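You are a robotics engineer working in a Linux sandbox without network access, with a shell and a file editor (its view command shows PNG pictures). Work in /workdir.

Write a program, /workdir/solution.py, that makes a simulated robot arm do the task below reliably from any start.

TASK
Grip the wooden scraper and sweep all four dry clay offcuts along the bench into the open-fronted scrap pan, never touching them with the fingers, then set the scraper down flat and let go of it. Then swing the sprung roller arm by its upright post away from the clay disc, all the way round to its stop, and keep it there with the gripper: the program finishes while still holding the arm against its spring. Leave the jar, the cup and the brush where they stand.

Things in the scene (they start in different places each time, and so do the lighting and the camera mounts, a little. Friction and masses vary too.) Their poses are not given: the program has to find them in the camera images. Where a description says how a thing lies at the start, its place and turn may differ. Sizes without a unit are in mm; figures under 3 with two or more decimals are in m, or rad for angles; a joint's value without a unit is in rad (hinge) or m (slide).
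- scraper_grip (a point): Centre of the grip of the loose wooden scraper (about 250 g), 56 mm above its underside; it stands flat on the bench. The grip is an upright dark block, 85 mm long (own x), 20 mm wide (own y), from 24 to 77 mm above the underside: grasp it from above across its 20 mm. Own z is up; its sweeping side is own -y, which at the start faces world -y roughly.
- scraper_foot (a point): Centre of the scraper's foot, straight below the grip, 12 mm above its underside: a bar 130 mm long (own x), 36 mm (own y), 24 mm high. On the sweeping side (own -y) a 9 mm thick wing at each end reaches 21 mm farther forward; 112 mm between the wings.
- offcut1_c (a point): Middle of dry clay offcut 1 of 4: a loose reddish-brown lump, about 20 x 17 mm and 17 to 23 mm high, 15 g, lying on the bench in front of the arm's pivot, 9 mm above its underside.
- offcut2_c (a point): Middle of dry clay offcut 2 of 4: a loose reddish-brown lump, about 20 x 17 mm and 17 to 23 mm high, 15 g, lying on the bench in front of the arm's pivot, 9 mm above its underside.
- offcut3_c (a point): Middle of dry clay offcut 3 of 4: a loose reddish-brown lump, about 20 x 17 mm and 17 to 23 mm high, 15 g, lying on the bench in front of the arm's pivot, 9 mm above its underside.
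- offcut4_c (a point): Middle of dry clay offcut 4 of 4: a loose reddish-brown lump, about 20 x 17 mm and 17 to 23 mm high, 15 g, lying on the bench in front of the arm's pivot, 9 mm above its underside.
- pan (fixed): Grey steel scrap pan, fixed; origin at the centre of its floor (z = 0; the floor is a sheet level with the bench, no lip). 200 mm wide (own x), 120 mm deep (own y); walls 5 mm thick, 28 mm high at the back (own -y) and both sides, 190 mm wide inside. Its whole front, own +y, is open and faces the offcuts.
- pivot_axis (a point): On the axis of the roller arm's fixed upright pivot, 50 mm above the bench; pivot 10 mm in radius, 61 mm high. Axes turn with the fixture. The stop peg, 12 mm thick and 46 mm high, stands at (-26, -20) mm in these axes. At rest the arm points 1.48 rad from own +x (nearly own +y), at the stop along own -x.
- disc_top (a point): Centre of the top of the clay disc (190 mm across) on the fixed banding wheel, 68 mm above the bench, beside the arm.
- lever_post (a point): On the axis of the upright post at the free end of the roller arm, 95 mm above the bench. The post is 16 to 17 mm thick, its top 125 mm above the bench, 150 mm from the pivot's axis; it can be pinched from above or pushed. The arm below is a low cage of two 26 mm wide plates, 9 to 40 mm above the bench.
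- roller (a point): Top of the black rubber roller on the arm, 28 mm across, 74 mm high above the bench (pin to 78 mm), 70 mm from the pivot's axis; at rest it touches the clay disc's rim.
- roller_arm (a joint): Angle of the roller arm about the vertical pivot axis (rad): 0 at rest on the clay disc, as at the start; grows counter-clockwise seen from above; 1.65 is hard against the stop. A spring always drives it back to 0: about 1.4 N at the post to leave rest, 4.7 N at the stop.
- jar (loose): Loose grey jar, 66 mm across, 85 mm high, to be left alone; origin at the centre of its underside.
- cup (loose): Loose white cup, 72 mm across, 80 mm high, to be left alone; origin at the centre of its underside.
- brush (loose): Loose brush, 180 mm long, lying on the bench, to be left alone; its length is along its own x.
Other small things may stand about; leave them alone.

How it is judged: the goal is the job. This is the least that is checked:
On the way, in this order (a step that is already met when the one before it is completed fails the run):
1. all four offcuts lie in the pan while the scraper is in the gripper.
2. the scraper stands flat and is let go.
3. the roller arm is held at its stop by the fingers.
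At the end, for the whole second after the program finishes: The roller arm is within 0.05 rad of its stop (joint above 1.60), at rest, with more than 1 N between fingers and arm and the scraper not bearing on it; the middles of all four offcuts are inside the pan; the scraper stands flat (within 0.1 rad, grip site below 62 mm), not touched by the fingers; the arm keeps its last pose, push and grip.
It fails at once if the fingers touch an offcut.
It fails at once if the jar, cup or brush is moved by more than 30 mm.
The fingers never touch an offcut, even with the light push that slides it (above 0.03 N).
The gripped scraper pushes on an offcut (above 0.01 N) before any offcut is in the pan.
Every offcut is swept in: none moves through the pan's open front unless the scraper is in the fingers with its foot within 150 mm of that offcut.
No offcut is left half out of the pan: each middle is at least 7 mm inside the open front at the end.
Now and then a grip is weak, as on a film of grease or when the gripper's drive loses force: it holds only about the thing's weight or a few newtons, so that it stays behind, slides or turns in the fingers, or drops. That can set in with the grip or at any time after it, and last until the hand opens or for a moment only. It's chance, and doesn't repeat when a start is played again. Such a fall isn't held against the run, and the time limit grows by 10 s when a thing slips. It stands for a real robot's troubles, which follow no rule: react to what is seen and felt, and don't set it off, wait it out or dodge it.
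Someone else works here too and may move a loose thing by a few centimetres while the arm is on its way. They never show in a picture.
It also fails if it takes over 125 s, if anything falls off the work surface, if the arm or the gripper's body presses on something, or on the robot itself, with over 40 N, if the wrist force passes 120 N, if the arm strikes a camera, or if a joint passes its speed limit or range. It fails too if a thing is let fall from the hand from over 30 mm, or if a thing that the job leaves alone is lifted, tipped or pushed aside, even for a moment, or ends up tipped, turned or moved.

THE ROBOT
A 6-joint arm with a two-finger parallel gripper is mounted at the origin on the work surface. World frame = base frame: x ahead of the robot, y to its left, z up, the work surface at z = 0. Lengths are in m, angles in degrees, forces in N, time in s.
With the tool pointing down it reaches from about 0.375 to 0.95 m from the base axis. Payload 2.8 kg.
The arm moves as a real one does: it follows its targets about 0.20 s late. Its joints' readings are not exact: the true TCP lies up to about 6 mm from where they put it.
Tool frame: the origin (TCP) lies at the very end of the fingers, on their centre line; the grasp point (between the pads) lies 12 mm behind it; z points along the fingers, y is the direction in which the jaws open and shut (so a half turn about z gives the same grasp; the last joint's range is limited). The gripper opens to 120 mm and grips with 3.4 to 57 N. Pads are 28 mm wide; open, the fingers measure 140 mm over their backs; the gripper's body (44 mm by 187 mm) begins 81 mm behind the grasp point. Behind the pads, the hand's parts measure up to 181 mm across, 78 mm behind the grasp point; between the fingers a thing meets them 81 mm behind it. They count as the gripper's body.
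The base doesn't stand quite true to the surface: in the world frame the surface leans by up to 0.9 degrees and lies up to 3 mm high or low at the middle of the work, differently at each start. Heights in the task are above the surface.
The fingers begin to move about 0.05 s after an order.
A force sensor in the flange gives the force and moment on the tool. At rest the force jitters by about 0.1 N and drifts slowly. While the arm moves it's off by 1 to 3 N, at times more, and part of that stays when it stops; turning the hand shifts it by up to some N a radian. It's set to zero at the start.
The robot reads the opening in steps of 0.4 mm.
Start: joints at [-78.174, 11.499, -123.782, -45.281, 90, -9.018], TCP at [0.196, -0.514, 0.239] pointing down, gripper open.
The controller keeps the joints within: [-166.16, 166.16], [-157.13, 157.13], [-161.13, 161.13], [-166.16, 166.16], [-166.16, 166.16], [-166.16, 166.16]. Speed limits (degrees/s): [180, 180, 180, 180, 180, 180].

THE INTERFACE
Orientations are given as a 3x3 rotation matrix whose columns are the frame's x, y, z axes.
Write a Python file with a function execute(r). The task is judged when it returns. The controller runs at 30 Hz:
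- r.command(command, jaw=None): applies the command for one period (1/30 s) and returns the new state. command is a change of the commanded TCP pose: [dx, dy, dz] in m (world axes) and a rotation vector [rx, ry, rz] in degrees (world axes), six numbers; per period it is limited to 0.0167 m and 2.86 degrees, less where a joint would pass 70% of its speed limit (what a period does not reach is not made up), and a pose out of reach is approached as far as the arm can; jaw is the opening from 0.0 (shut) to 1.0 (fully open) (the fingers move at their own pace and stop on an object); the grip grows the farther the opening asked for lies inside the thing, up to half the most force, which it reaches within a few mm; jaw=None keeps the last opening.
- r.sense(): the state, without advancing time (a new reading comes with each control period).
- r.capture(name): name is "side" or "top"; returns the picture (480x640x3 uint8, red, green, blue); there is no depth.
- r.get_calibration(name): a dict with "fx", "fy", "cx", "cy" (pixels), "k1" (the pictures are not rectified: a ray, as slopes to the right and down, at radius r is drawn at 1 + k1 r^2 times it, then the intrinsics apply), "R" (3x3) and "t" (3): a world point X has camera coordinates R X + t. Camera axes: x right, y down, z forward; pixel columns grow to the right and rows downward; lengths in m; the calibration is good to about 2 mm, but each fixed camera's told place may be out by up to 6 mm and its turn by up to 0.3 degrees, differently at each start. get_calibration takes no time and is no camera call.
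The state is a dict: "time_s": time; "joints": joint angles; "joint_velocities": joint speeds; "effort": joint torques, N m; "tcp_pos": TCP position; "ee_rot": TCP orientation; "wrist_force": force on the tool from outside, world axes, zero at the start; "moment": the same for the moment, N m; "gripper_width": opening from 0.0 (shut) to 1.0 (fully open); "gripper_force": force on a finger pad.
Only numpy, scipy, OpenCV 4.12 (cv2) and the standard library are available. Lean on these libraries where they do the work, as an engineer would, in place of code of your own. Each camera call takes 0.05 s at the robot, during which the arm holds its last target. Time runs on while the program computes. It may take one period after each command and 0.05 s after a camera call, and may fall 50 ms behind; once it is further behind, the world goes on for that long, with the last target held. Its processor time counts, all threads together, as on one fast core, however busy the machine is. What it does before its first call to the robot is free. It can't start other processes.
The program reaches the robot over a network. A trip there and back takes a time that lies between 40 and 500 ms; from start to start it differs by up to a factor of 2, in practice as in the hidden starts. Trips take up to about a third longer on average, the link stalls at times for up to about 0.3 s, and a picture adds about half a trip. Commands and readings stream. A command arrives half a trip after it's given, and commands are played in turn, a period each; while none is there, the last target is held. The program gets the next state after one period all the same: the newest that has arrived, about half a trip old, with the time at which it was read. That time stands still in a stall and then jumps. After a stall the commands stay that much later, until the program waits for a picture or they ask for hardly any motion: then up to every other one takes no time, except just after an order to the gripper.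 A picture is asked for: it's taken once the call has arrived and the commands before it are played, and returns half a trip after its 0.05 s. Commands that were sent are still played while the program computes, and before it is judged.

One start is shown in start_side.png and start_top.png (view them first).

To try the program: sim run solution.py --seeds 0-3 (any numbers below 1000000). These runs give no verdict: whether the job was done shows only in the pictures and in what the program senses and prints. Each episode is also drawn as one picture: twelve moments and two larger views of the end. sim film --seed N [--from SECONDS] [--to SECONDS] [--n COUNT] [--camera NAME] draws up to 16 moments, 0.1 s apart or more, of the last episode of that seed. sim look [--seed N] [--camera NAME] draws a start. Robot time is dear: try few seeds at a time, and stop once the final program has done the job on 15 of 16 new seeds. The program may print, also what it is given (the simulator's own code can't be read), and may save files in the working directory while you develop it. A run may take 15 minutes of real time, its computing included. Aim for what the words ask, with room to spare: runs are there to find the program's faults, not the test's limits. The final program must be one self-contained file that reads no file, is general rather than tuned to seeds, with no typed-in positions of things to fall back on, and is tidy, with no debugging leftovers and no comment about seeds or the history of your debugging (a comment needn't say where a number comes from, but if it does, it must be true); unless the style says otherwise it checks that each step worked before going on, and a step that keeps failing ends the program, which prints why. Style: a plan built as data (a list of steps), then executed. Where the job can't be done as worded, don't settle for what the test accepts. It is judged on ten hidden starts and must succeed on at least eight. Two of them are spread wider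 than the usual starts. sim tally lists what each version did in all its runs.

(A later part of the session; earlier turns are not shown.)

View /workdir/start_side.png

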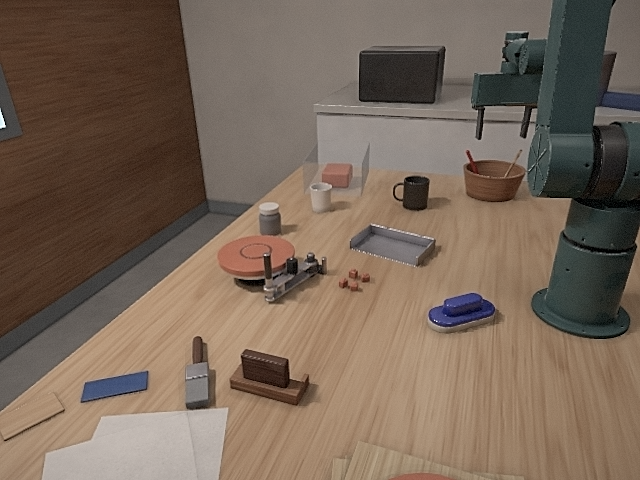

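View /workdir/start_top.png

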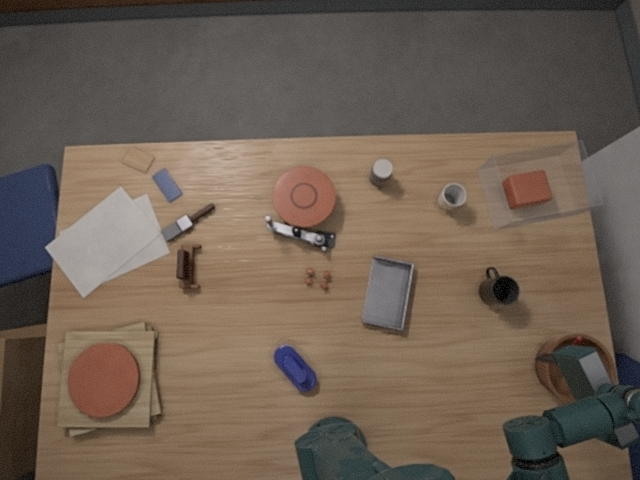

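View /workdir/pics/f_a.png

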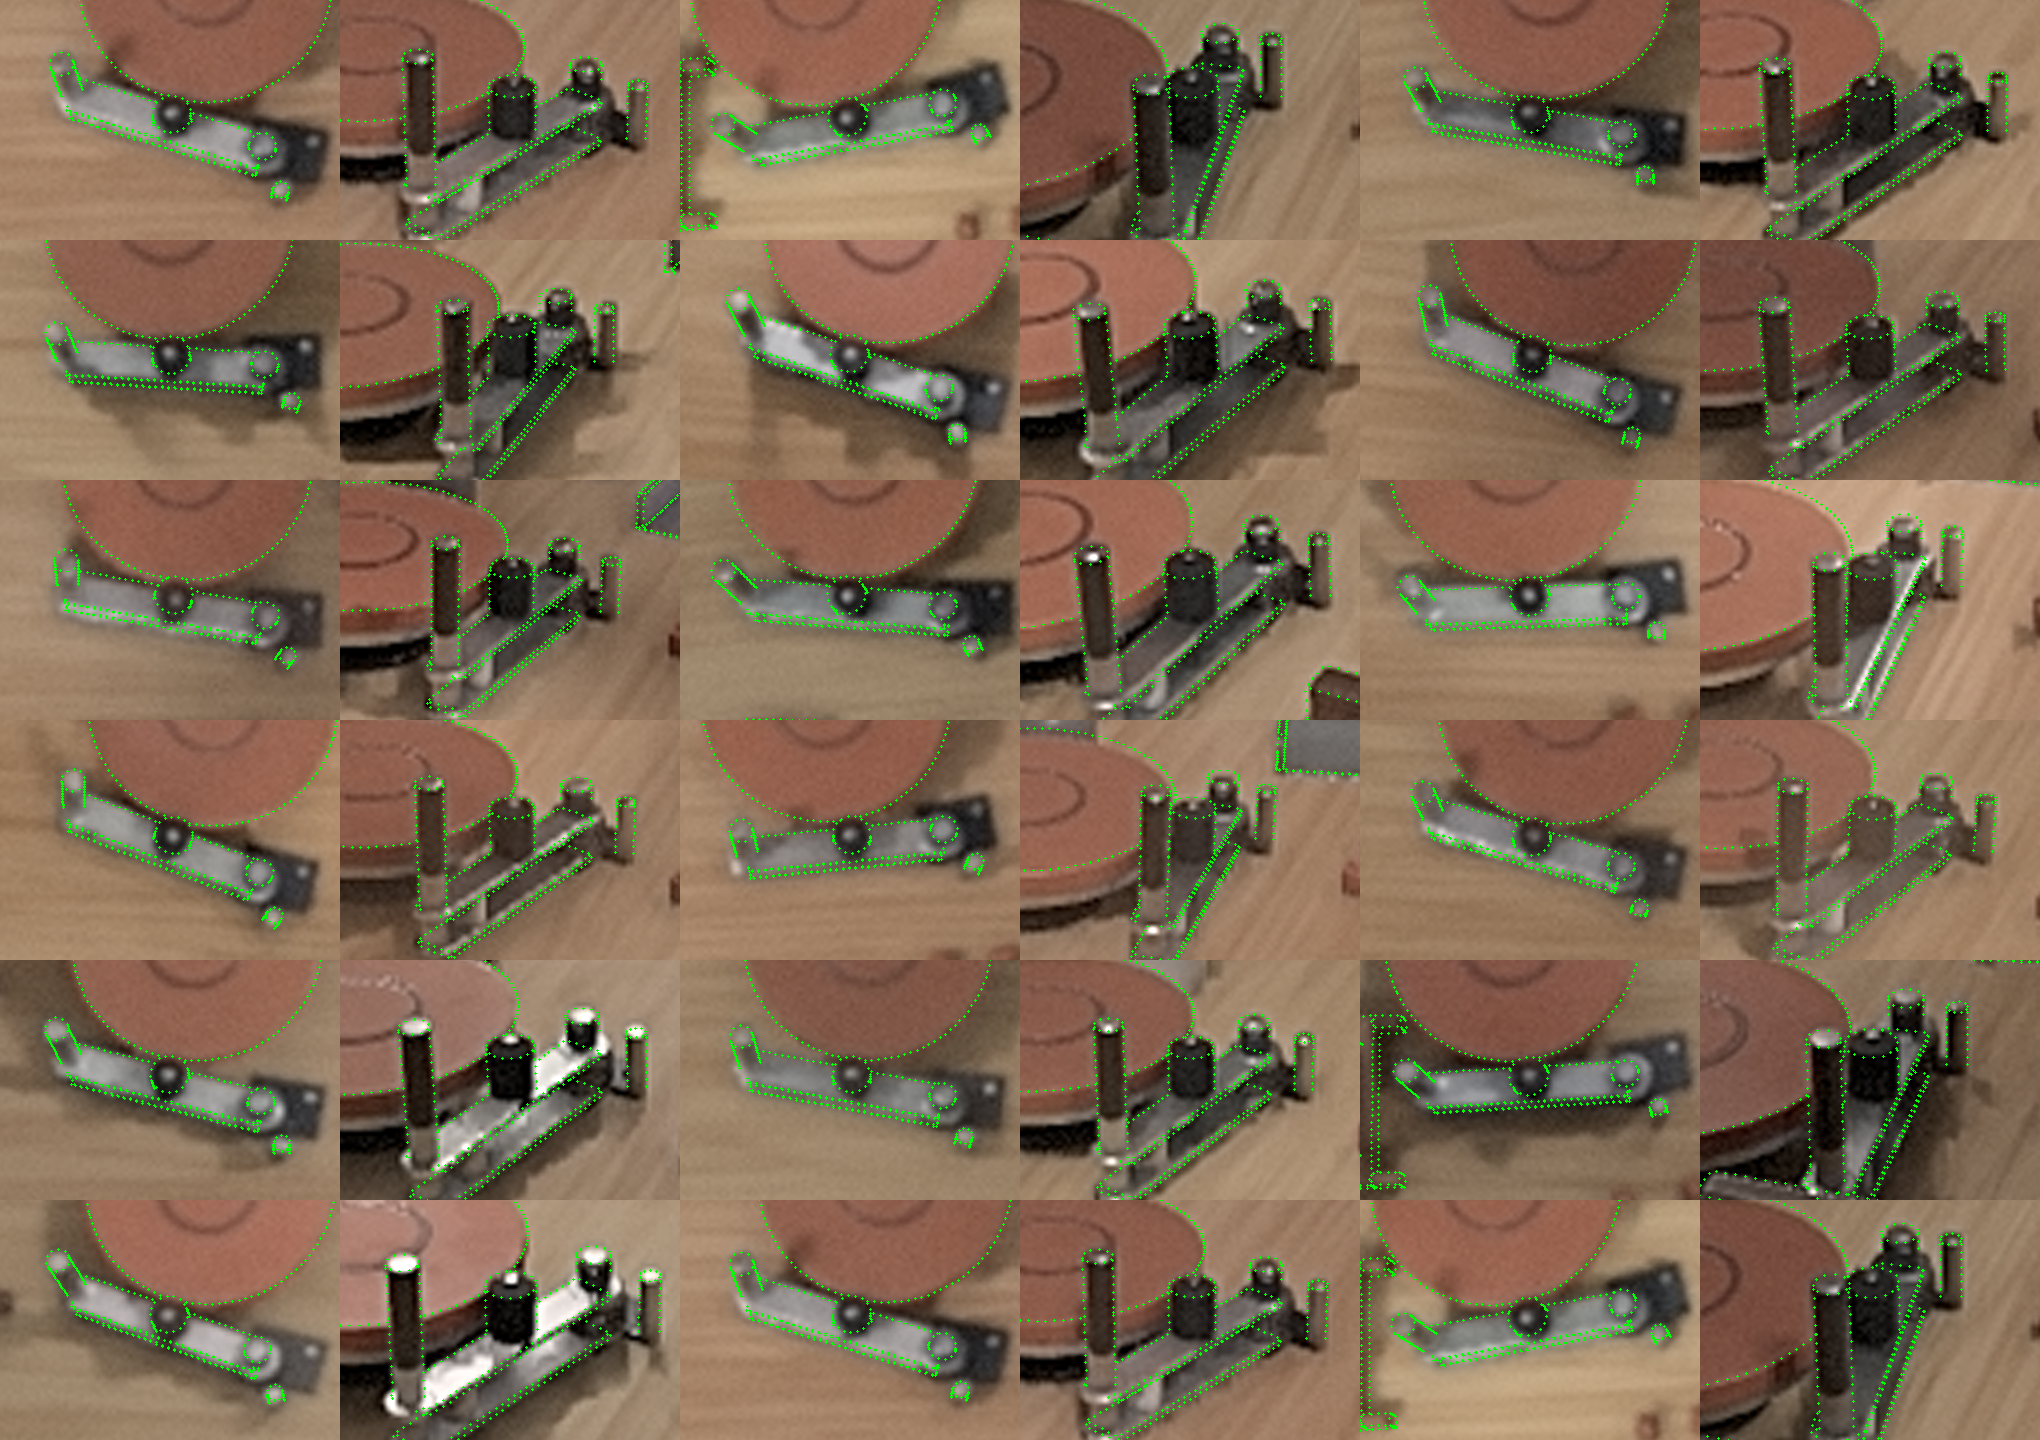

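```bash
cd /workdir; python3 - <<'E'
s=open('solution.py').read()
s=s.replace("DISC_XY = (78.5, -108)                                     #","DISC_XY = (80.5, -106.5)                                   #")
s=s[:s.index("def find_offcuts")]
s=s.replace("from scipy import ndimage, optimize\n","from scipy import cluster, ndimage, optimize\n")
s+='''def in_pan(pan, xy, margin=0.0):
    local = own(pan, xy)
    return (np.abs(local[..., 0]) < PAN_INSIDE - margin) & (np.abs(local[..., 1]) < PAN_FRONT - margin)


def find_offcuts(top, pan, others):
    """Middles of the small red lumps in the pan and before it. Lumps that run into one of the
    others, each (solids, pose), are left out; lumps that touch are told apart by their area."""
    step, height, single_area = 0.002, 0.012, 450e-6
    axes = span(0.2, step), np.arange(-PAN_FRONT, 0.4, step)
    points = place(pan, grid(*axes, [height])).reshape(len(axes[0]), len(axes[1]), 3)
    red = cv2.GaussianBlur(sample(top.red, top.camera.project(points)), (0, 0), 1.5)
    covered = hidden(points.reshape(-1, 3), top.camera.eye, others).reshape(red.shape)
    floor = in_pan(pan, points, 0.004)
    ground = np.where(floor, np.median(red[floor]), 0)
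    labels, _ = ndimage.label(~covered & (red > 0.6 * ground + 0.06))
    near_covered = ndimage.binary_dilation(covered, iterations=2)
    middles = []
    for label, window in enumerate(ndimage.find_objects(labels), 1):
        lump = labels[window] == label
        peak = red[window][lump].max()
        lump &= red[window] > (peak + ground[window]) / 2
        share = lump.sum() * step ** 2 / single_area
        if peak < 0.08 + ground[window].min() / 2 or not 0.35 < share < 6 or near_covered[window][lump].any():
            continue
        xy = points[window][lump][:, :2]
        middles += list(cluster.vq.kmeans(xy * 1e3, max(1, round(share)), seed=0)[0] / 1e3)
    return np.reshape(middles, (-1, 2))


def find_clutter(top, known, offcuts):
    """A map of the distance to whatever is neither bench nor a known thing."""
    odd = (np.abs(top.red) > 0.08) | (np.abs(top.yellow) > 0.11) | (top.dark > 0.8)
    mask = top.plan(odd.astype(np.float32), 0.0) > 0.5
    cells = np.c_[MAP[mask], np.zeros(mask.sum())]
    explained = np.zeros_like(mask)
    explained[mask] = hidden(cells, top.camera.eye, known)
    mask &= ~ndimage.binary_dilation(explained, iterations=5)
    for offcut in offcuts:
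        mask &= ~within(offcut, 0.03)
    return cv2.distanceTransform(np.uint8(~ndimage.binary_opening(mask)), cv2.DIST_L2, 5) * CELL


# ------------------------------------------------------------------ planning

def distance_map(things):
    return np.float32(np.min([distance(MAP, solids, pose) for solids, pose in things], 0))


def lumps_at(points):
    return [([Cylinder(0, 0, OFFCUT_RADIUS * 1e3, 0, 23)], np.array([*xy, 0, 0])) for xy in points]


def clearance(distances, poses):
    """The least distance from the scraper's foot, at each pose, to what the map shows."""
    return on_map(distances, place(np.float32(poses), np.float32(FOOTPRINT))).min(-1)


def out_of_reach(poses):
    radius = np.linalg.norm(poses[..., :2], axis=-1)
    return np.maximum(NEAREST_REACH - radius, radius - FARTHEST_REACH).clip(0)


def along(paths, count):
    """Poses along the legs of paths (k, waypoints, 4), count to a leg."""
    shares = np.linspace(0, 1, count)[:, None]
    legs = paths[:, :-1, None] + shares * np.diff(paths, axis=1)[:, :, None]
    return legs.reshape(len(paths), -1, 4)


def extent(change):
    """The size of a change of pose, with a turn counted by the way the scraper's ends go."""
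    return np.linalg.norm(change * [1, 1, 0.1, 1], axis=-1)


def plan_route(start, goal, solid, clutter):
    """A way for the scraper round everything on the bench, found by refining random detours."""
    def costs(paths):
        poses = along(paths, 12)
        gap = clearance(solid, poses)
        crowding = (8 * (1 - gap / 0.03).clip(0) ** 2 + 3e4 * (0.005 - gap).clip(0)
                    + 8 * (1 - clearance(clutter, poses) / 0.05).clip(0) ** 2 + 2e3 * out_of_reach(poses))
        return (extent(np.diff(poses, axis=1)) * (1 + (crowding[:, 1:] + crowding[:, :-1]) / 2)).sum(1)

    random = np.random.default_rng(0)
    best = np.linspace(start, goal, 4)[None]
    for spread in (0.1, 0.05, 0.025, 0.012, 0.006):
        paths = np.repeat(best, 300 // len(best), 0)
        paths[:, 1:3] += random.normal(size=(len(paths), 2, 4)) * spread * [1, 1, 3, 0]
        paths = np.vstack([best, paths])
        best = paths[np.argsort(costs(paths))[:6]]
    direct = np.linspace(start, goal, 4)[None]
    path = direct[0, [0, -1]] if costs(direct)[0] < costs(best)[0] + 0.03 else best[0]
    gaps = clearance(solid, along(path[None], 40))[0]
    if gaps.min() < min(gaps[0], 0.005) - 0.003:
        raise Failure("there is no free way for the scraper")
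    return path[1:]


MOUTH = PAN_FRONT + WING_TIPS + 0.012     # in the pan's frame: the scraper just before the front
DEPTH = PAN_FRONT + FOOT_FRONT - 0.040    # and at the end of a sweep
Lane = namedtuple("Lane", "poses caught")


def plan_lane(pan, offcuts, solid):
    """The sweep that takes most of the offcuts between the wings, with most room: straight
    through them, over to the pan's mouth, and straight in."""
    local = own(pan, offcuts)
    heading, side, entry = grid(span(0.6, 0.06), span(0.09, 0.003), span(0.02, 0.01)).T
    across, ahead = unit(heading), unit(heading - np.pi / 2)
    side = side + across @ local.mean(0)
    miss, reach = np.abs(across @ local.T - side[:, None]), ahead @ local.T
    fits = WING_GAP - OFFCUT_RADIUS
    met = miss < WING_GAP + 0.012 + OFFCUT_RADIUS
    at_mouth = (MOUTH - side * across[:, 1]) / ahead[:, 1]
    last = np.minimum(np.where(miss < fits, reach, -1).max(1) - FOOT_FRONT, at_mouth)
    first = np.minimum(np.where(met, reach, 1).min(1) - WING_TIPS - 0.05, last - 0.02)
    waypoints = [np.c_[side[:, None] * across + way[:, None] * ahead, heading] for way in (first, last)]
    waypoints += [np.c_[entry, np.full(len(entry), depth), np.zeros(len(entry))] for depth in (MOUTH, DEPTH)]
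    paths = np.stack([np.c_[place(pan, w[:, :2]), w[:, 2] + pan[2], np.zeros(len(w))] for w in waypoints], 1)

    # An offcut that the straight part does not reach is met on the way into the pan.
    miss = np.where(reach > last[:, None] + WING_TIPS, np.abs(local[:, 0] - entry[:, None]), miss)
    caught = miss < fits
    room = fits - np.where(caught, miss, 0).max(1)
    over = waypoints[2] - waypoints[1]
    slide = np.abs((over[:, :2] * unit(heading / 2)).sum(1)) + 0.06 * np.abs(heading)
    score = (caught.sum(1) - 0.3 * (met & ~caught).sum(1) - 0.5 * (1 - room / 0.02).clip(0) ** 2
             - 2 * slide - 40 * (slide - 0.5 * np.abs(over[:, 1]) - 0.01).clip(0))
    best, best_score = None, -np.inf
    ranked = [k for k in np.argsort(-score) if caught[k].any()]
    for batch in (ranked[k:k + 300] for k in range(0, len(ranked), 300)):
        if score[batch[0]] < best_score:
            break
        poses = along(paths[batch], 12)
        gap = clearance(solid, poses).min(1)
        total = score[batch] - 0.7 * (1 - gap / 0.025).clip(0) ** 2 - 20 * out_of_reach(poses).max(1)
        total[gap < 0.003] = -np.inf
        if total.max() > best_score:
            best, best_score = batch[total.argmax()], total.max()
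    if best is None:
        raise Failure("the scraper cannot get behind the offcuts that are left")
    return Lane(paths[best], caught[best])


def post_pose(arm, angle, height):
    """The hand on the post at a joint angle, with its jaws along the post's way."""
    return np.array([*(arm[:2] + POST_RADIUS * unit(arm[2] + angle)), arm[2] + angle - np.pi, height])


def plan_stand(pan, arm, solid, clutter):
    """Where the scraper is out of the roller arm's swing and the robot hides nothing of the lane."""
    swing = distance_map([([Box(0, 165, -15, 15, 0, 125)], shifted(arm, dyaw=angle))
                          for angle in np.linspace(0, STOP_ANGLE, 10)])
    local = grid(span(0.2, 0.01), np.arange(0.39, 0.6, 0.01))
    poses = np.c_[place(pan, local), np.full(len(local), pan[2]), np.zeros(len(local))]
    cost = (np.linalg.norm(local, axis=1) + 50 * out_of_reach(poses)
            + 20 * (0.035 - clearance(np.minimum(solid, swing), poses)).clip(0)
            + 10 * (0.045 - clearance(clutter, poses)).clip(0))
    return poses[cost.argmin()]


def plan_grasp(scraper, arm):
    """The hand's pose on the grip and its opening, with room between fingers and fixture."""
    tall = [solid for solid in FIXTURE if solid.top > 0.045]

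    def merit(choice):
        shift, opening = choice
        half = opening * 500
        fingers = np.vstack([border(-14, 14, half, half + 10, 5), border(-14, 14, -half - 10, -half, 5)])
        gap = distance(place(shifted(scraper, shift), fingers), tall, arm).min()
        return min(gap, (opening - GRIP_WIDTH) / 2) - 0.15 * abs(shift)

    shift, opening = max(grid(span(0.02, 0.005), np.arange(0.028, 0.057, 0.004)), key=merit)
    return shifted(scraper, shift), opening


# ------------------------------------------------------------------ the robot

RATE = 30
FREE_SPEED, CARRY_SPEED, SWEEP_SPEED, CREEP_SPEED = 0.30, 0.11, 0.07, 0.006
BUMP_FORCE = 15.0


class Hand:
    """Moves the gripper, pointing down at the bench, by poses in bench coordinates."""

    def __init__(self, robot, frames):
        self.robot, self.frames = robot, frames
        self.state = robot.sense()
        self.forces = deque([self.state["wrist_force"]], maxlen=12)
        self.resume_from_reading()

    def resume_from_reading(self):
        """Take the pose that is read as the one commanded: for a hand at rest, touching nothing."""
        self.position, self.rotation = np.array(self.state["tcp_pos"]), np.array(self.state["ee_rot"])

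    def as_pose(self, position, rotation):
        x, y, z = self.frames.to_bench(position)
        return np.array([x, y, np.arctan2(rotation[1, 0], rotation[0, 0]), z])

    @property
    def target(self):
        return self.as_pose(self.position, self.rotation)

    @property
    def pose(self):
        return self.as_pose(self.state["tcp_pos"], self.state["ee_rot"])

    @property
    def opening(self):
        return self.state["gripper_width"] * FULL_OPENING

    @property
    def shape(self):
        return hand_shape(self.opening) + WRIST, self.pose

    def force(self, readings=5):
        return np.median(list(self.forces)[-readings:], 0)

    def tick(self, pose=None, opening=None):
        """One control period, toward a pose if one is given."""
        move, twist = np.zeros(3), np.zeros(3)
        if pose is not None:
            c, s = unit(pose[2])
            rotation = self.frames.lean @ [[c, s, 0], [s, -c, 0], [0, 0, -1]]
            move = self.frames.to_robot(pose[[0, 1, 3]]) - self.position
            twist = Rotation.from_matrix(rotation @ self.rotation.T).as_rotvec()
            move /= max(1, np.linalg.norm(move) / 0.016)
            twist /= max(1, np.linalg.norm(twist) / 0.045)
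            self.position = self.position + move
            self.rotation = Rotation.from_rotvec(twist).as_matrix() @ self.rotation
        before = self.state["time_s"]
        jaw = None if opening is None else opening / FULL_OPENING
        self.state = self.robot.command([*move, *np.degrees(twist)], jaw)
        if self.state["time_s"] != before:
            self.forces.append(self.state["wrist_force"])

    def wait(self, seconds, until=lambda: False, watch=None):
        for _ in range(round(seconds * RATE)):
            self.tick()
            if watch:
                watch()
            if until():
                return True
        return False

    def settle(self, watch=None, tolerance=0.003):
        """Wait until the readings show the hand at its target and at rest."""
        def arrived():
            near = np.linalg.norm(self.state["tcp_pos"] - self.position) < tolerance
            return near and np.abs(self.state["joint_velocities"]).max() < 0.8
        self.wait(2.0, arrived, watch)

    def trace(self, path, length, speed, watch=None):
        """Follow path(share), for share from 0 to 1, starting and stopping gently."""
        count = int(RATE * max(1.2 * length / speed + 0.1, 2.2 * np.sqrt(length))) + 1
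        pace = np.minimum(np.arange(1, count + 1), np.arange(count, 0, -1)).clip(0, max(8, count / 6))
        for share in np.cumsum(pace) / pace.sum():
            self.tick(path(share))
            if watch:
                watch()

    def go(self, poses, speed, watch=None, limit=BUMP_FORCE, settle=True):
        """Move through poses in straight legs; stop and yield if the hand meets something."""
        guard = self.guard(limit, watch)
        for pose in poses:
            start = self.target
            change = pose - start
            change[2] = wrap(change[2])
            self.trace(lambda share: start + share * change, extent(change), speed, guard)
        if settle:
            self.settle(guard)

    def guard(self, limit, watch=None):
        free = self.force(12)

        def check():
            if np.linalg.norm(self.force(3) - free) > limit:
                self.go([self.pose], FREE_SPEED, limit=np.inf)
                raise Failure("the hand met something in its way")
            if watch:
                watch()
        return check

    def swing_to(self, pose):
        """A long move high above the bench, round the robot's base."""
        ends = [np.array([np.hypot(*p[:2]), np.arctan2(p[1], p[0]), *p[2:]]) for p in (self.target, pose)]

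        def path(share):
            radius, bearing, yaw, height = ends[0] + share * (ends[1] - ends[0])
            return np.array([*(radius * unit(bearing)), yaw, height])
        self.trace(path, extent(np.diff([path(share) for share in np.linspace(0, 1, 9)], axis=0)).sum(), FREE_SPEED)

    def creep(self, path, length, felt):
        """Follow path(way) slowly; return the pose read when felt() comes true, or None."""
        for way in np.arange(0, length, CREEP_SPEED / RATE):
            self.tick(path(way))
            if felt():
                return self.pose
        return self.pose if self.wait(1.0, felt) else None

    def open(self, opening):
        self.tick(opening=opening)
        if not self.wait(3.0, lambda: abs(self.opening - opening) < 0.003):
            raise Failure("the fingers did not open")

    def close(self):
        self.tick(opening=0.0)
        self.wait(2.5, lambda: self.state["gripper_force"] > 20 or self.opening < 0.005)
        self.wait(0.2)

    def grips(self, width):
        return abs(self.opening - width) < 0.004 and self.state["gripper_force"] > 12


# ------------------------------------------------------------------ the job

TRAVEL_HEIGHT, HOVER_HEIGHT, GRASP_HEIGHT, PINCH_HEIGHT = 0.22, 0.15, 0.050, 0.088     # of the fingertips
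CARRY_LIFT, SWEEP_LIFT = 0.011, 0.003                                                  # of the scraper
RELEASE_OPENING = 0.050


class WeightLost(Exception):
    """The wrist no longer feels the scraper hanging: a reason to look."""


class Job:
    def __init__(self, robot):
        self.robot = robot
        self.frames = Frames({name: robot.get_calibration(name) for name in ("top", "side")})
        self.hand = Hand(robot, self.frames)
        self.home = self.hand.pose
        self.arm = self.pan = self.scraper = self.offcuts = None     # where things were last seen
        self.first_views = self.solid = self.clutter = None
        self.scraper_strength = 0.0     # how well the scraper's shape fits the side picture
        self.in_hand = None             # the scraper's place along the pads and below the fingertips
        self.grasp_opening = RELEASE_OPENING
        self.lane, self.sweep_lift = None, SWEEP_LIFT
        self.bench_height = 0.0         # correction from touching the bench

    # ---- seeing

    def look(self, *names):
        views = [View(self.frames.cameras[name], self.robot.capture(name)) for name in names]
        self.hand.tick()
        return views

    def add_landmark(self, views, poses, point):
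        pixels = [(view.camera, view.camera.project(place(pose, [point])[0])) for view, pose in zip(views, poses)]
        self.frames.landmarks.append((place(poses[0], [point])[0], pixels))

    def adjust_frames(self):
        """Bring the frames up to date, and the fixed things' poses with them."""
        self.frames.adjust()
        near = dict(x=0.012, y=0.012, yaw=0.03)
        self.arm = fit(self.first_views, ARM + DISC, self.arm, **near).pose
        self.arm = fit(self.first_views, ARM, self.arm, x=0.002, y=0.002, yaw=0.015, blockers=[(DISC, self.arm)]).pose
        self.pan = fit(self.first_views, PAN, self.pan, **near).pose
        self.solid = distance_map([(FIXTURE, self.arm), (PAN_WALLS, self.pan)])

    def sight_hand(self, top, side):
        """Compare the hand in the pictures with the robot's reading of it."""
        pose, shape = self.hand.pose, hand_shape(self.hand.opening)
        for view, height, z in ((top, 0.16, 0.0), (side, 0.11, 0.016)):
            seen = fit([view], shape, pose, x=0.016, y=0.016, z=z, blockers=[(WRIST, pose)])
            if seen.strength > 0.35:
                read, drawn = (place(p, [[0, 0, height]])[0] for p in (pose, seen.pose))
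                self.frames.sightings.append((self.frames.to_robot(read), view.camera, view.camera.project(drawn)))
        self.adjust_frames()

    def see_offcuts(self, top, scraper):
        return find_offcuts(top, self.pan, [(DISC, self.arm), (SCRAPER, scraper), self.hand.shape])

    def refresh_offcuts(self, top, scraper):
        """Take over the offcuts that show, keep those that are hidden; tell whether any has moved."""
        seen = self.see_offcuts(top, scraper)
        apart = np.linalg.norm(seen[:, None] - self.offcuts, axis=-1)
        new, old = optimize.linear_sum_assignment(apart ** 1.5)
        self.offcuts[old] = seen[new]
        return (apart[new, old][~in_pan(self.pan, seen[new], 0.015)] > 0.009).any()

    def see_standing_scraper(self, side):
        found = find_scraper([side], WORKSPACE & within(self.scraper[:2], 0.14), [self.hand.shape])
        if found.strength < 0.72 * self.scraper_strength:
            raise Failure("the scraper is not to be seen standing near the hand")
        self.scraper = found.pose
        return self.scraper

    # ---- holding the scraper

    def held(self, hand_pose):
        """The scraper's pose for a pose of the hand."""
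        return shifted(hand_pose, self.in_hand[0], dz=self.in_hand[1] - self.bench_height)

    def holding(self, scraper_pose):
        """The hand's pose for a pose of the scraper."""
        return shifted(scraper_pose, -self.in_hand[0], dz=self.bench_height - self.in_hand[1])

    def feel_grip(self):
        self.scraper = at_height(self.held(self.hand.pose), 0)
        if not self.hand.grips(GRIP_WIDTH):
            raise Slip(f"the grip is {self.hand.opening * 1e3:.0f} mm wide at {self.hand.state['gripper_force']:.0f} N")

    def see_grip(self):
        """Check in the side picture that the scraper sits in the fingers as it did."""
        side, = self.look("side")
        self.feel_grip()
        expected = self.held(self.hand.pose)
        seen = fit([side], SCRAPER, expected, x=0.024, z=0.012, tilt=0.12, blockers=[self.hand.shape])
        slid, _, sunk = own(expected, seen.pose[[0, 1, 3]]) * [1, 1, -1]
        if seen.strength < 0.65 * self.scraper_strength or abs(slid) > 0.008 or sunk > 0.007 or abs(seen.tilt) > 0.07:
            raise Slip(f"the scraper has slid {slid * 1e3:.0f} mm, sunk {sunk * 1e3:.0f} mm "
                       f"and tilted {seen.tilt:.2f} rad in the fingers")
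        self.in_hand[0] += slid / 2

    def carry(self, poses, speed):
        """Move the scraper through poses; when its weight is missed, stop and look."""
        left, patience = [self.holding(pose) for pose in poses], 1.8
        while left:
            hanging = self.hand.force(12)[2]

            def watch():
                self.feel_grip()
                if self.hand.force(12)[2] - hanging > patience:
                    raise WeightLost
            try:
                while left:
                    self.hand.go(left[:1], speed, watch, settle=len(left) == 1)
                    del left[0]
            except WeightLost:
                self.hand.settle()
                self.see_grip()
                patience += 0.6

    def carry_to(self, goal):
        start = self.held(self.hand.target)
        solid = np.minimum(self.solid, distance_map(lumps_at(self.offcuts)))
        route = plan_route(at_height(start, 0), goal, solid, self.clutter)
        lift = [start] if start[3] < CARRY_LIFT - 0.002 else []
        self.carry([at_height(pose, CARRY_LIFT) for pose in [*lift, *route]], CARRY_SPEED)

    def touch_bench(self):
        """Lower the scraper until it stands; return the hand's pose then, or None if nothing was felt."""
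        self.hand.wait(0.2)
        start, hanging = self.hand.target, self.hand.force(12)[2]
        return self.hand.creep(lambda way: shifted(start, dz=-way), self.held(start)[3] + 0.008,
                               lambda: self.hand.force()[2] - hanging > 4.0)

    # ---- steps

    def survey(self):
        top, side = views = self.first_views = self.look("top", "side")
        self.arm = find_arm(top)
        self.pan = find_pan(top, self.arm)
        side_arm = fit([side], ARM + DISC, self.arm, x=0.036, y=0.028).pose
        side_pan = fit([side], PAN, self.pan + side_arm - self.arm, x=0.012, y=0.02).pose
        arms = [fit([view], ARM, pose, x=0.003, y=0.003, blockers=[(DISC, pose)]).pose
                for view, pose in zip(views, (self.arm, side_arm))]
        self.frames.landmarks.clear()
        self.add_landmark(views, arms, [0.09, 0, 0.05])
        self.add_landmark(views, (self.pan, side_pan), [0, 0, 0.015])
        self.frames.adjust()
        self.locate_loose_things(top, side)
        fits = [fit([view], SCRAPER, self.scraper, x=0.004, y=0.004) for view in views]
        self.scraper_strength = fits[1].strength
        self.add_landmark(views, [result.pose for result in fits], [0, 0, 0.035])
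        self.adjust_frames()
        known = [(FIXTURE, self.arm), (PAN, self.pan), (SCRAPER, self.scraper)]
        self.clutter = find_clutter(top, known, self.offcuts)

    def locate_loose_things(self, top, side):
        found = find_scraper([top, side], WORKSPACE)
        if found.strength < 0.33:
            raise Failure("the scraper is not to be seen standing on the bench")
        self.scraper = found.pose
        if self.offcuts is not None:
            self.refresh_offcuts(top, self.scraper)
            return
        offcuts = self.see_offcuts(top, self.scraper)
        if len(offcuts) != OFFCUT_COUNT:
            raise Failure(f"{len(offcuts)} offcuts show instead of {OFFCUT_COUNT}")
        self.offcuts = offcuts

    def approach_scraper(self):
        self.hand.tick(opening=RELEASE_OPENING)
        self.hand.swing_to(at_height(self.scraper, TRAVEL_HEIGHT))
        self.hand.go([at_height(self.scraper, HOVER_HEIGHT)], FREE_SPEED, settle=False)
        self.hand.settle(tolerance=0.012)
        self.hand.wait(0.3)
        top, side = self.look("top", "side")
        self.hand.resume_from_reading()
        self.sight_hand(top, side)
        self.refresh_offcuts(top, self.see_standing_scraper(side))

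    def lower_onto_grip(self, grasp):
        """Come down in stages, so that a finger that lands on something presses it only lightly."""
        hand = self.hand
        hand.go([at_height(hand.target, HOVER_HEIGHT)], FREE_SPEED, settle=False)
        hand.tick(opening=self.grasp_opening)
        hand.go([at_height(grasp, HOVER_HEIGHT)], FREE_SPEED, settle=False)
        if np.linalg.norm(post_pose(self.arm, 0, 0)[:2] - grasp[:2]) < 0.075:
            hand.go([at_height(grasp, POST_TOP - 0.008)], CARRY_SPEED, limit=8)
        hand.go([at_height(grasp, GRIP_TOP + 0.015)], CARRY_SPEED, limit=10)
        before = self.scraper
        if extent(self.see_standing_scraper(*self.look("side")) - before) > 0.007:
            raise Failure("the scraper has been moved")
        for height in (GRIP_TOP - 0.008, GRASP_HEIGHT):
            hand.go([at_height(grasp, height)], CARRY_SPEED, limit=8)

    def grip_scraper(self):
        hand = self.hand
        grasp, self.grasp_opening = plan_grasp(self.scraper, self.arm)
        offset = own(hand.target, self.scraper[:2])
        between = abs(offset[0]) < 0.03 and abs(offset[1]) < 0.01 and abs(hand.target[2] - grasp[2]) < 0.15
        if between and hand.target[3] < GRIP_TOP:
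            hand.go([at_height(grasp, GRASP_HEIGHT)], SWEEP_SPEED)
        else:
            self.lower_onto_grip(grasp)
        hand.close()
        self.in_hand = np.array([own(hand.pose, self.scraper[:2])[0], self.bench_height - hand.pose[3]])
        self.feel_grip()
        hand.go([shifted(hand.target, dz=CARRY_LIFT)], SWEEP_SPEED, self.feel_grip)
        self.see_grip()

    def line_up(self):
        outside = ~in_pan(self.pan, self.offcuts, 0.015)
        lane = plan_lane(self.pan, self.offcuts[outside], self.solid)
        caught = outside.copy()
        caught[outside] = lane.caught
        self.lane = Lane(list(lane.poses[1:]), caught)
        self.carry_to(lane.poses[0])
        self.see_grip()
        if self.refresh_offcuts(*self.look("top"), self.held(self.hand.pose)):
            raise Failure("an offcut has been moved")
        contact = self.touch_bench()
        if contact is None or abs(self.held(contact)[3]) > 0.008:
            raise Slip("the scraper did not meet the bench where it should")
        self.bench_height += self.held(contact)[3]
        self.hand.go([shifted(contact, dz=self.sweep_lift)], SWEEP_SPEED, limit=np.inf)
        self.hand.wait(0.3)

    def sweep(self):
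        poses = self.lane.poses
        self.carry([at_height(self.held(self.hand.target), self.sweep_lift)], SWEEP_SPEED)
        if len(poses) > 1:
            ahead = [pose for pose in poses[:-1] if own(self.scraper, pose[:2])[1] < -0.003]
            self.carry([at_height(pose, self.sweep_lift) for pose in ahead], SWEEP_SPEED)
            self.see_grip()
            del poses[:-1]
        self.carry([at_height(poses[0], self.sweep_lift)], SWEEP_SPEED)
        self.see_grip()

    def withdraw(self):
        here = self.held(self.hand.target)
        if self.lane:
            pushed = own(here, self.offcuts[self.lane.caught]).clip([-0.04, -1], [0.04, -FOOT_FRONT - OFFCUT_RADIUS])
            self.offcuts[self.lane.caught] = place(here, pushed)
        back = MOUTH + 0.02 - own(self.pan, here[:2])[1]
        back = max(back, 0.04 if self.lane else 0)
        self.lane = None
        if back > 0:
            self.carry([at_height(shifted(here, dy=back), CARRY_LIFT)], CARRY_SPEED)
        solid = np.minimum(self.solid, distance_map(lumps_at(self.offcuts)))
        self.carry_to(plan_stand(self.pan, self.arm, solid, self.clutter))
        self.see_grip()

    def check_pan(self):
        seen = self.see_offcuts(*self.look("top"), self.held(self.hand.pose))
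        inside = in_pan(self.pan, seen, 0.0) & (own(self.pan, seen)[:, 1] < PAN_FRONT - 0.015)
        print(f"  {inside.sum()} offcuts in the pan, {(~inside).sum()} outside")
        left = seen[~inside][:OFFCUT_COUNT]
        self.offcuts = np.vstack([left, np.tile(self.pan[:2], (OFFCUT_COUNT - len(left), 1))])
        if len(left):
            raise Failure("not all offcuts are in the pan")

    def set_down(self):
        hand = self.hand
        contact = self.touch_bench()
        if contact is not None:
            hand.go([contact], SWEEP_SPEED, limit=np.inf, settle=False)
        self.scraper = at_height(self.held(hand.target), 0)
        hand.open(RELEASE_OPENING)
        hand.wait(0.3)
        hand.go([at_height(hand.target, HOVER_HEIGHT)], FREE_SPEED)
        self.see_standing_scraper(*self.look("side"))

    def pinch_post(self):
        hand = self.hand
        hand.go([post_pose(self.arm, 0, HOVER_HEIGHT)], 0.12)
        hand.wait(0.2)
        self.sight_hand(*self.look("top", "side"))
        hand.go([post_pose(self.arm, 0, HOVER_HEIGHT)], CARRY_SPEED, settle=False)
        for height in (POST_TOP - 0.008, PINCH_HEIGHT):
            hand.go([post_pose(self.arm, 0, height)], CARRY_SPEED, limit=8)
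        hand.close()
        self.feel_post()

    def feel_post(self):
        if not self.hand.grips(POST_WIDTH):
            raise Failure(f"the pinch is {self.hand.opening * 1e3:.0f} mm wide at {self.hand.state['gripper_force']:.0f} N")

    def angle(self, hand_pose):
        """The roller arm's joint angle if the hand, at that pose, holds the post."""
        return np.arctan2(*own(self.arm, hand_pose[:2])[::-1])

    def turn_arm(self, goal, watch=None):
        start = self.angle(self.hand.target)
        self.hand.trace(lambda share: post_pose(self.arm, start + share * (goal - start), PINCH_HEIGHT),
                        abs(goal - start) * POST_RADIUS, SWEEP_SPEED, watch)

    def swing_arm(self):
        self.turn_arm(STOP_ANGLE - 0.08, self.hand.guard(40, self.feel_post))
        self.hand.settle(self.feel_post, tolerance=0.006)
        self.hand.wait(0.6, watch=self.feel_post)

    def hold_at_stop(self):
        hand = self.hand
        start, free = self.angle(hand.target), hand.force(12)
        give = start - self.angle(hand.pose)
        onward = unit(self.arm[2] + STOP_ANGLE + np.pi / 2)

        def press():
            self.feel_post()
            return (free - hand.force())[:2] @ onward

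        contact = hand.creep(lambda way: post_pose(self.arm, start + way / POST_RADIUS, PINCH_HEIGHT),
                             0.03, lambda: press() > 6)
        if contact is None:
            raise Failure("the stop was not felt")
        goal = self.angle(contact) + give + 0.002 / POST_RADIUS
        for _ in range(5):
            self.turn_arm(goal)
            hand.wait(1.4, watch=self.feel_post)
            reached = self.angle(hand.pose)
            print(f"  the arm is at {reached:.3f} rad, pressing its stop with {press():.1f} N")
            if 5 < press() < 18:
                if abs(reached - STOP_ANGLE) > 0.07:
                    raise Failure("the arm is held up away from its stop")
                return
            goal += np.clip((10 - press()) / 5e3, -0.003, 0.003) / POST_RADIUS
        raise Failure("the push on the stop does not settle")

    # ---- recoveries

    def look_again(self):
        """Find the scraper anew, from out of the cameras' way if need be."""
        hand = self.hand
        if hand.target[3] > GRIP_TOP or hand.opening > GRIP_WIDTH + 0.006:
            hand.go([at_height(hand.target, HOVER_HEIGHT)], CARRY_SPEED, limit=np.inf)
        self.refind_scraper()

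    def refind_scraper(self):
        hand = self.hand
        try:
            self.see_standing_scraper(*self.look("side"))
        except Failure:
            hand.go([at_height(hand.target, TRAVEL_HEIGHT)], FREE_SPEED)
            hand.swing_to(self.home)
            hand.settle()
            self.locate_loose_things(*self.look("top", "side"))
            hand.swing_to(at_height(self.scraper, TRAVEL_HEIGHT))

    def put_down(self):
        """After a slip: stand the scraper on the bench, open the hand and find the scraper again."""
        hand = self.hand
        hand.settle()
        if hand.opening < GRIP_WIDTH - 0.006:
            hand.go([at_height(hand.target, HOVER_HEIGHT)], CARRY_SPEED, limit=np.inf)
        else:
            standing = self.holding(at_height(self.held(hand.target), 0.002))
            hand.go([standing], SWEEP_SPEED, limit=np.inf)
        hand.open(plan_grasp(self.scraper, self.arm)[1])
        hand.wait(0.3)
        self.refind_scraper()

    def back_off(self):
        """After the scraper was held up in the lane: take it out and sweep a little higher."""
        self.sweep_lift += 0.002

    def pinch_again(self):
        """Take the arm back to rest and let go of the post."""
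        hand = self.hand
        if hand.target[3] < POST_TOP and hand.opening < RELEASE_OPENING - 0.005:
            self.turn_arm(0.0)
            hand.settle()
        hand.open(RELEASE_OPENING)
        hand.go([at_height(hand.target, HOVER_HEIGHT)], CARRY_SPEED, limit=np.inf)


# A step raises Failure if it did not work. Then its recovery runs and the plan goes on at the step
# named by retry. A Slip in any step has the scraper put down and gripped anew, and the step goes on.
Step = namedtuple("Step", "name action recovery retry tries")
GRIP = Step("grip the scraper", Job.grip_scraper, Job.look_again, "grip the scraper", 5)
PLAN = [
    Step("survey the bench", Job.survey, None, "survey the bench", 3),
    Step("go to the scraper", Job.approach_scraper, Job.look_again, "grip the scraper", 2),
    GRIP,
    Step("line up behind the offcuts", Job.line_up, None, "line up behind the offcuts", 4),
    Step("sweep", Job.sweep, Job.back_off, "withdraw", 4),
    Step("withdraw", Job.withdraw, None, "withdraw", 4),
    Step("check the pan", Job.check_pan, None, "line up behind the offcuts", 4),
    Step("set the scraper down", Job.set_down, None, "set the scraper down", 1),
    Step("pinch the post", Job.pinch_post, Job.pinch_again, "pinch the post", 3),
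    Step("swing the arm", Job.swing_arm, Job.pinch_again, "pinch the post", 3),
    Step("hold the arm at its stop", Job.hold_at_stop, Job.pinch_again, "pinch the post", 3),
]


def execute(r):
    job, failures, todo = Job(r), Counter(), list(PLAN)
    names = [step.name for step in PLAN]
    recovery = None
    while todo:
        step = todo[0]
        print(f"{job.hand.state['time_s']:5.1f} s  {step.name}")
        try:
            if recovery:
                recovery(job)
            recovery = None
            step.action(job)
            del todo[0]
        except Failure as failure:
            print(f"  failed: {failure}")
            failures[step.name] += 1
            if failures[step.name] >= step.tries:
                print(f"giving up: '{step.name}' keeps failing")
                return
            if isinstance(failure, Slip):
                recovery, todo = Job.put_down, todo if step is GRIP else [GRIP] + todo
            else:
                recovery, todo = step.recovery, todo if step.retry == step.name else PLAN[names.index(step.retry):]
    print(f"{job.hand.state['time_s']:5.1f} s  done")
'''
open('solution.py','w').write(s)
E
cat > dev/t2.py <<'E'
import sys;sys.path.insert(0,'/workdir')
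from common import load
from solution import *
import time
class Fake:
    def __init__(s,d):s.d=d
    def get_calibration(s,n):return s.d['cal'][n]
    def sense(s):return s.d['s']
    def command(s,*a):return s.d['s']
    def capture(s,n):return s.d[n][0]
def drawplan(J,top,pic,paths):
    im=cv2.resize(top.plan(pic.astype(np.float32),0.),None,fx=2,fy=2).astype(np.uint8);im[cv2.resize(J.clutter,None,fx=2,fy=2)<.001]//=2
    px=lambda xy:tuple(np.rint((xy-MAP[0,0])[::-1]/CELL*2).astype(int))
    for ps,col in paths:
        for p in ps:
            for q in place(p,FOOTPRINT):cv2.circle(im,px(q),1,col,-1)
    for o in J.offcuts:cv2.circle(im,px(o),6,(255,255,255),1)
    return im[::-1,::-1][60:,30:530]
if __name__=='__main__':
  out=[]
  for i in range(16):
    d=load(i);t=time.process_time();J=Job(Fake(d));J.survey();t1=time.process_time()
    L=plan_lane(J.pan,J.offcuts,J.solid);t2=time.process_time();solid=np.minimum(J.solid,distance_map(lumps_at(J.offcuts)))
    R=plan_route(J.scraper,L.poses[0],solid,J.clutter);t3=time.process_time();S=plan_stand(J.pan,J.arm,J.solid,J.clutter);g,o=plan_grasp(J.scraper,J.arm)
    print(i,np.round([t1-t,t2-t1,t3-t2,time.process_time()-t3],2),L.caught.sum(),'gap',clearance(J.solid,along(L.poses[None],30)).min().round(3),'lat',(own(L.poses[0],J.offcuts)[:,0]*1e3).round(),'h',(L.poses[0,2]-J.pan[2]).round(2),'slide',own(L.poses[1],L.poses[2,:2]).round(3),'route',len(R),clearance(solid,along(np.vstack([J.scraper,R])[None],30)).min().round(3),o.round(3),own(J.scraper,g[:2]).round(3)[0],'r',np.hypot(*L.poses.T[:2]).min().round(3))
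    out.append(drawplan(J,J.first_views[0],d['top'][0],[(R,(0,0,255)),(L.poses,(0,200,0)),([S],(255,255,0))]))
  cv2.imwrite('/workdir/pics/z.png',np.vstack([np.hstack(out[k:k+4]) for k in range(0,16,4)])[...,::-1])
E
OMP_NUM_THREADS=1 OPENBLAS_NUM_THREADS=1 python3 dev/t2.py
```

View /workdir/pics/z.png

```text
0 [1.16 0.15 0.31 0.12] 4 gap 0.02 lat [-15.  -3.  25.  28.] h 0.06 slide [-0.003 -0.067] route 1 0.055 0.056 0.0 r 0.472
1 [0.66 0.06 0.22 0.09] 4 gap 0.022 lat [-21.  -9.  26.  27.] h -0.06 slide [ 0.007 -0.083] route 3 0.004 0.056 0.0 r 0.467
2 [0.97 0.07 0.28 0.12] 4 gap 0.02 lat [-18.  -8.  25.  25.] h 0.18 slide [ 0.009 -0.083] route 1 0.049 0.056 0.0 r 0.482
3 [0.85 0.04 0.27 0.12] 4 gap 0.024 lat [-13. -10.  23.  25.] h 0.12 slide [-0.002 -0.084] route 1 0.019 0.056 0.0 r 0.462
4 [0.86 0.07 0.27 0.11] 4 gap 0.027 lat [23. -5. 24. -6.] h -0.12 slide [-0.011 -0.076] route 1 0.05 0.056 0.0 r 0.452
5 [0.85 0.04 0.29 0.12] 4 gap 0.018 lat [-14.  25.  -9.  22.] h 0.0 slide [ 0.021 -0.095] route 1 0.034 0.056 0.0 r 0.511
6 [0.73 0.03 0.19 0.09] 4 gap 0.019 lat [-24.  -9.  21.  24.] h -0.06 slide [ 0.031 -0.076] route 1 0.036 0.056 0.0 r 0.507
7 [0.84 0.04 0.28 0.12] 4 gap 0.02 lat [-18. -20.  24.  26.] h 0.06 slide [-0.002 -0.101] route 1 0.037 0.056 0.0 r 0.442
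8 [0.85 0.07 0.28 0.11] 4 gap 0.018 lat [-23. -15.  24.  26.] h -0.12 slide [ 0.025 -0.09 ] route 1 0.026 0.056 0.0 r 0.449
9 [0.82 0.03 0.2  0.09] 4 gap 0.018 lat [-19.  -9.  25.  27.] h 0.0 slide [-0.002 -0.076] route 1 0.03 0.056 0.0 r 0.448
10 [0.63 0.03 0.21 0.08] 4 gap 0.025 lat [-13. -12.  25.  25.] h -0.18 slide [ 0.006 -0.075] route 1 0.034 0.056 0.0 r 0.476
11 [0.81 0.04 0.26 0.11] 4 gap 0.02 lat [-16. -13.  27.  26.] h 0.0 slide [-0.009 -0.101] route 1 0.047 0.056 0.0 r 0.441
12 [0.9  0.06 0.31 0.11] 4 gap 0.02 lat [-19.  24.  -5.  24.] h 0.0 slide [ 0.015 -0.095] route 1 0.036 0.056 0.0 r 0.471
13 [0.88 0.05 0.28 0.12] 4 gap 0.02 lat [-19.  -9.  18.  22.] h 0.0 slide [ 0.005 -0.081] route 1 0.028 0.056 0.0 r 0.515
Traceback (most recent call last):
  File "/workdir/dev/t2.py", line 22, in <module>
    d=load(i);t=time.process_time();J=Job(Fake(d));J.survey();t1=time.process_time()
                                                   ~~~~~~~~^^
  File "/workdir/solution.py", line 887, in survey
    self.locate_loose_things(top, side)
    ~~~~~~~~~~~~~~~~~~~~~~~~^^^^^^^^^^^
  File "/workdir/solution.py", line 905, in locate_loose_things
    raise Failure(f"{len(offcuts)} offcuts show instead of {OFFCUT_COUNT}")
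solution.Failure: 5 offcuts show instead of 4
```

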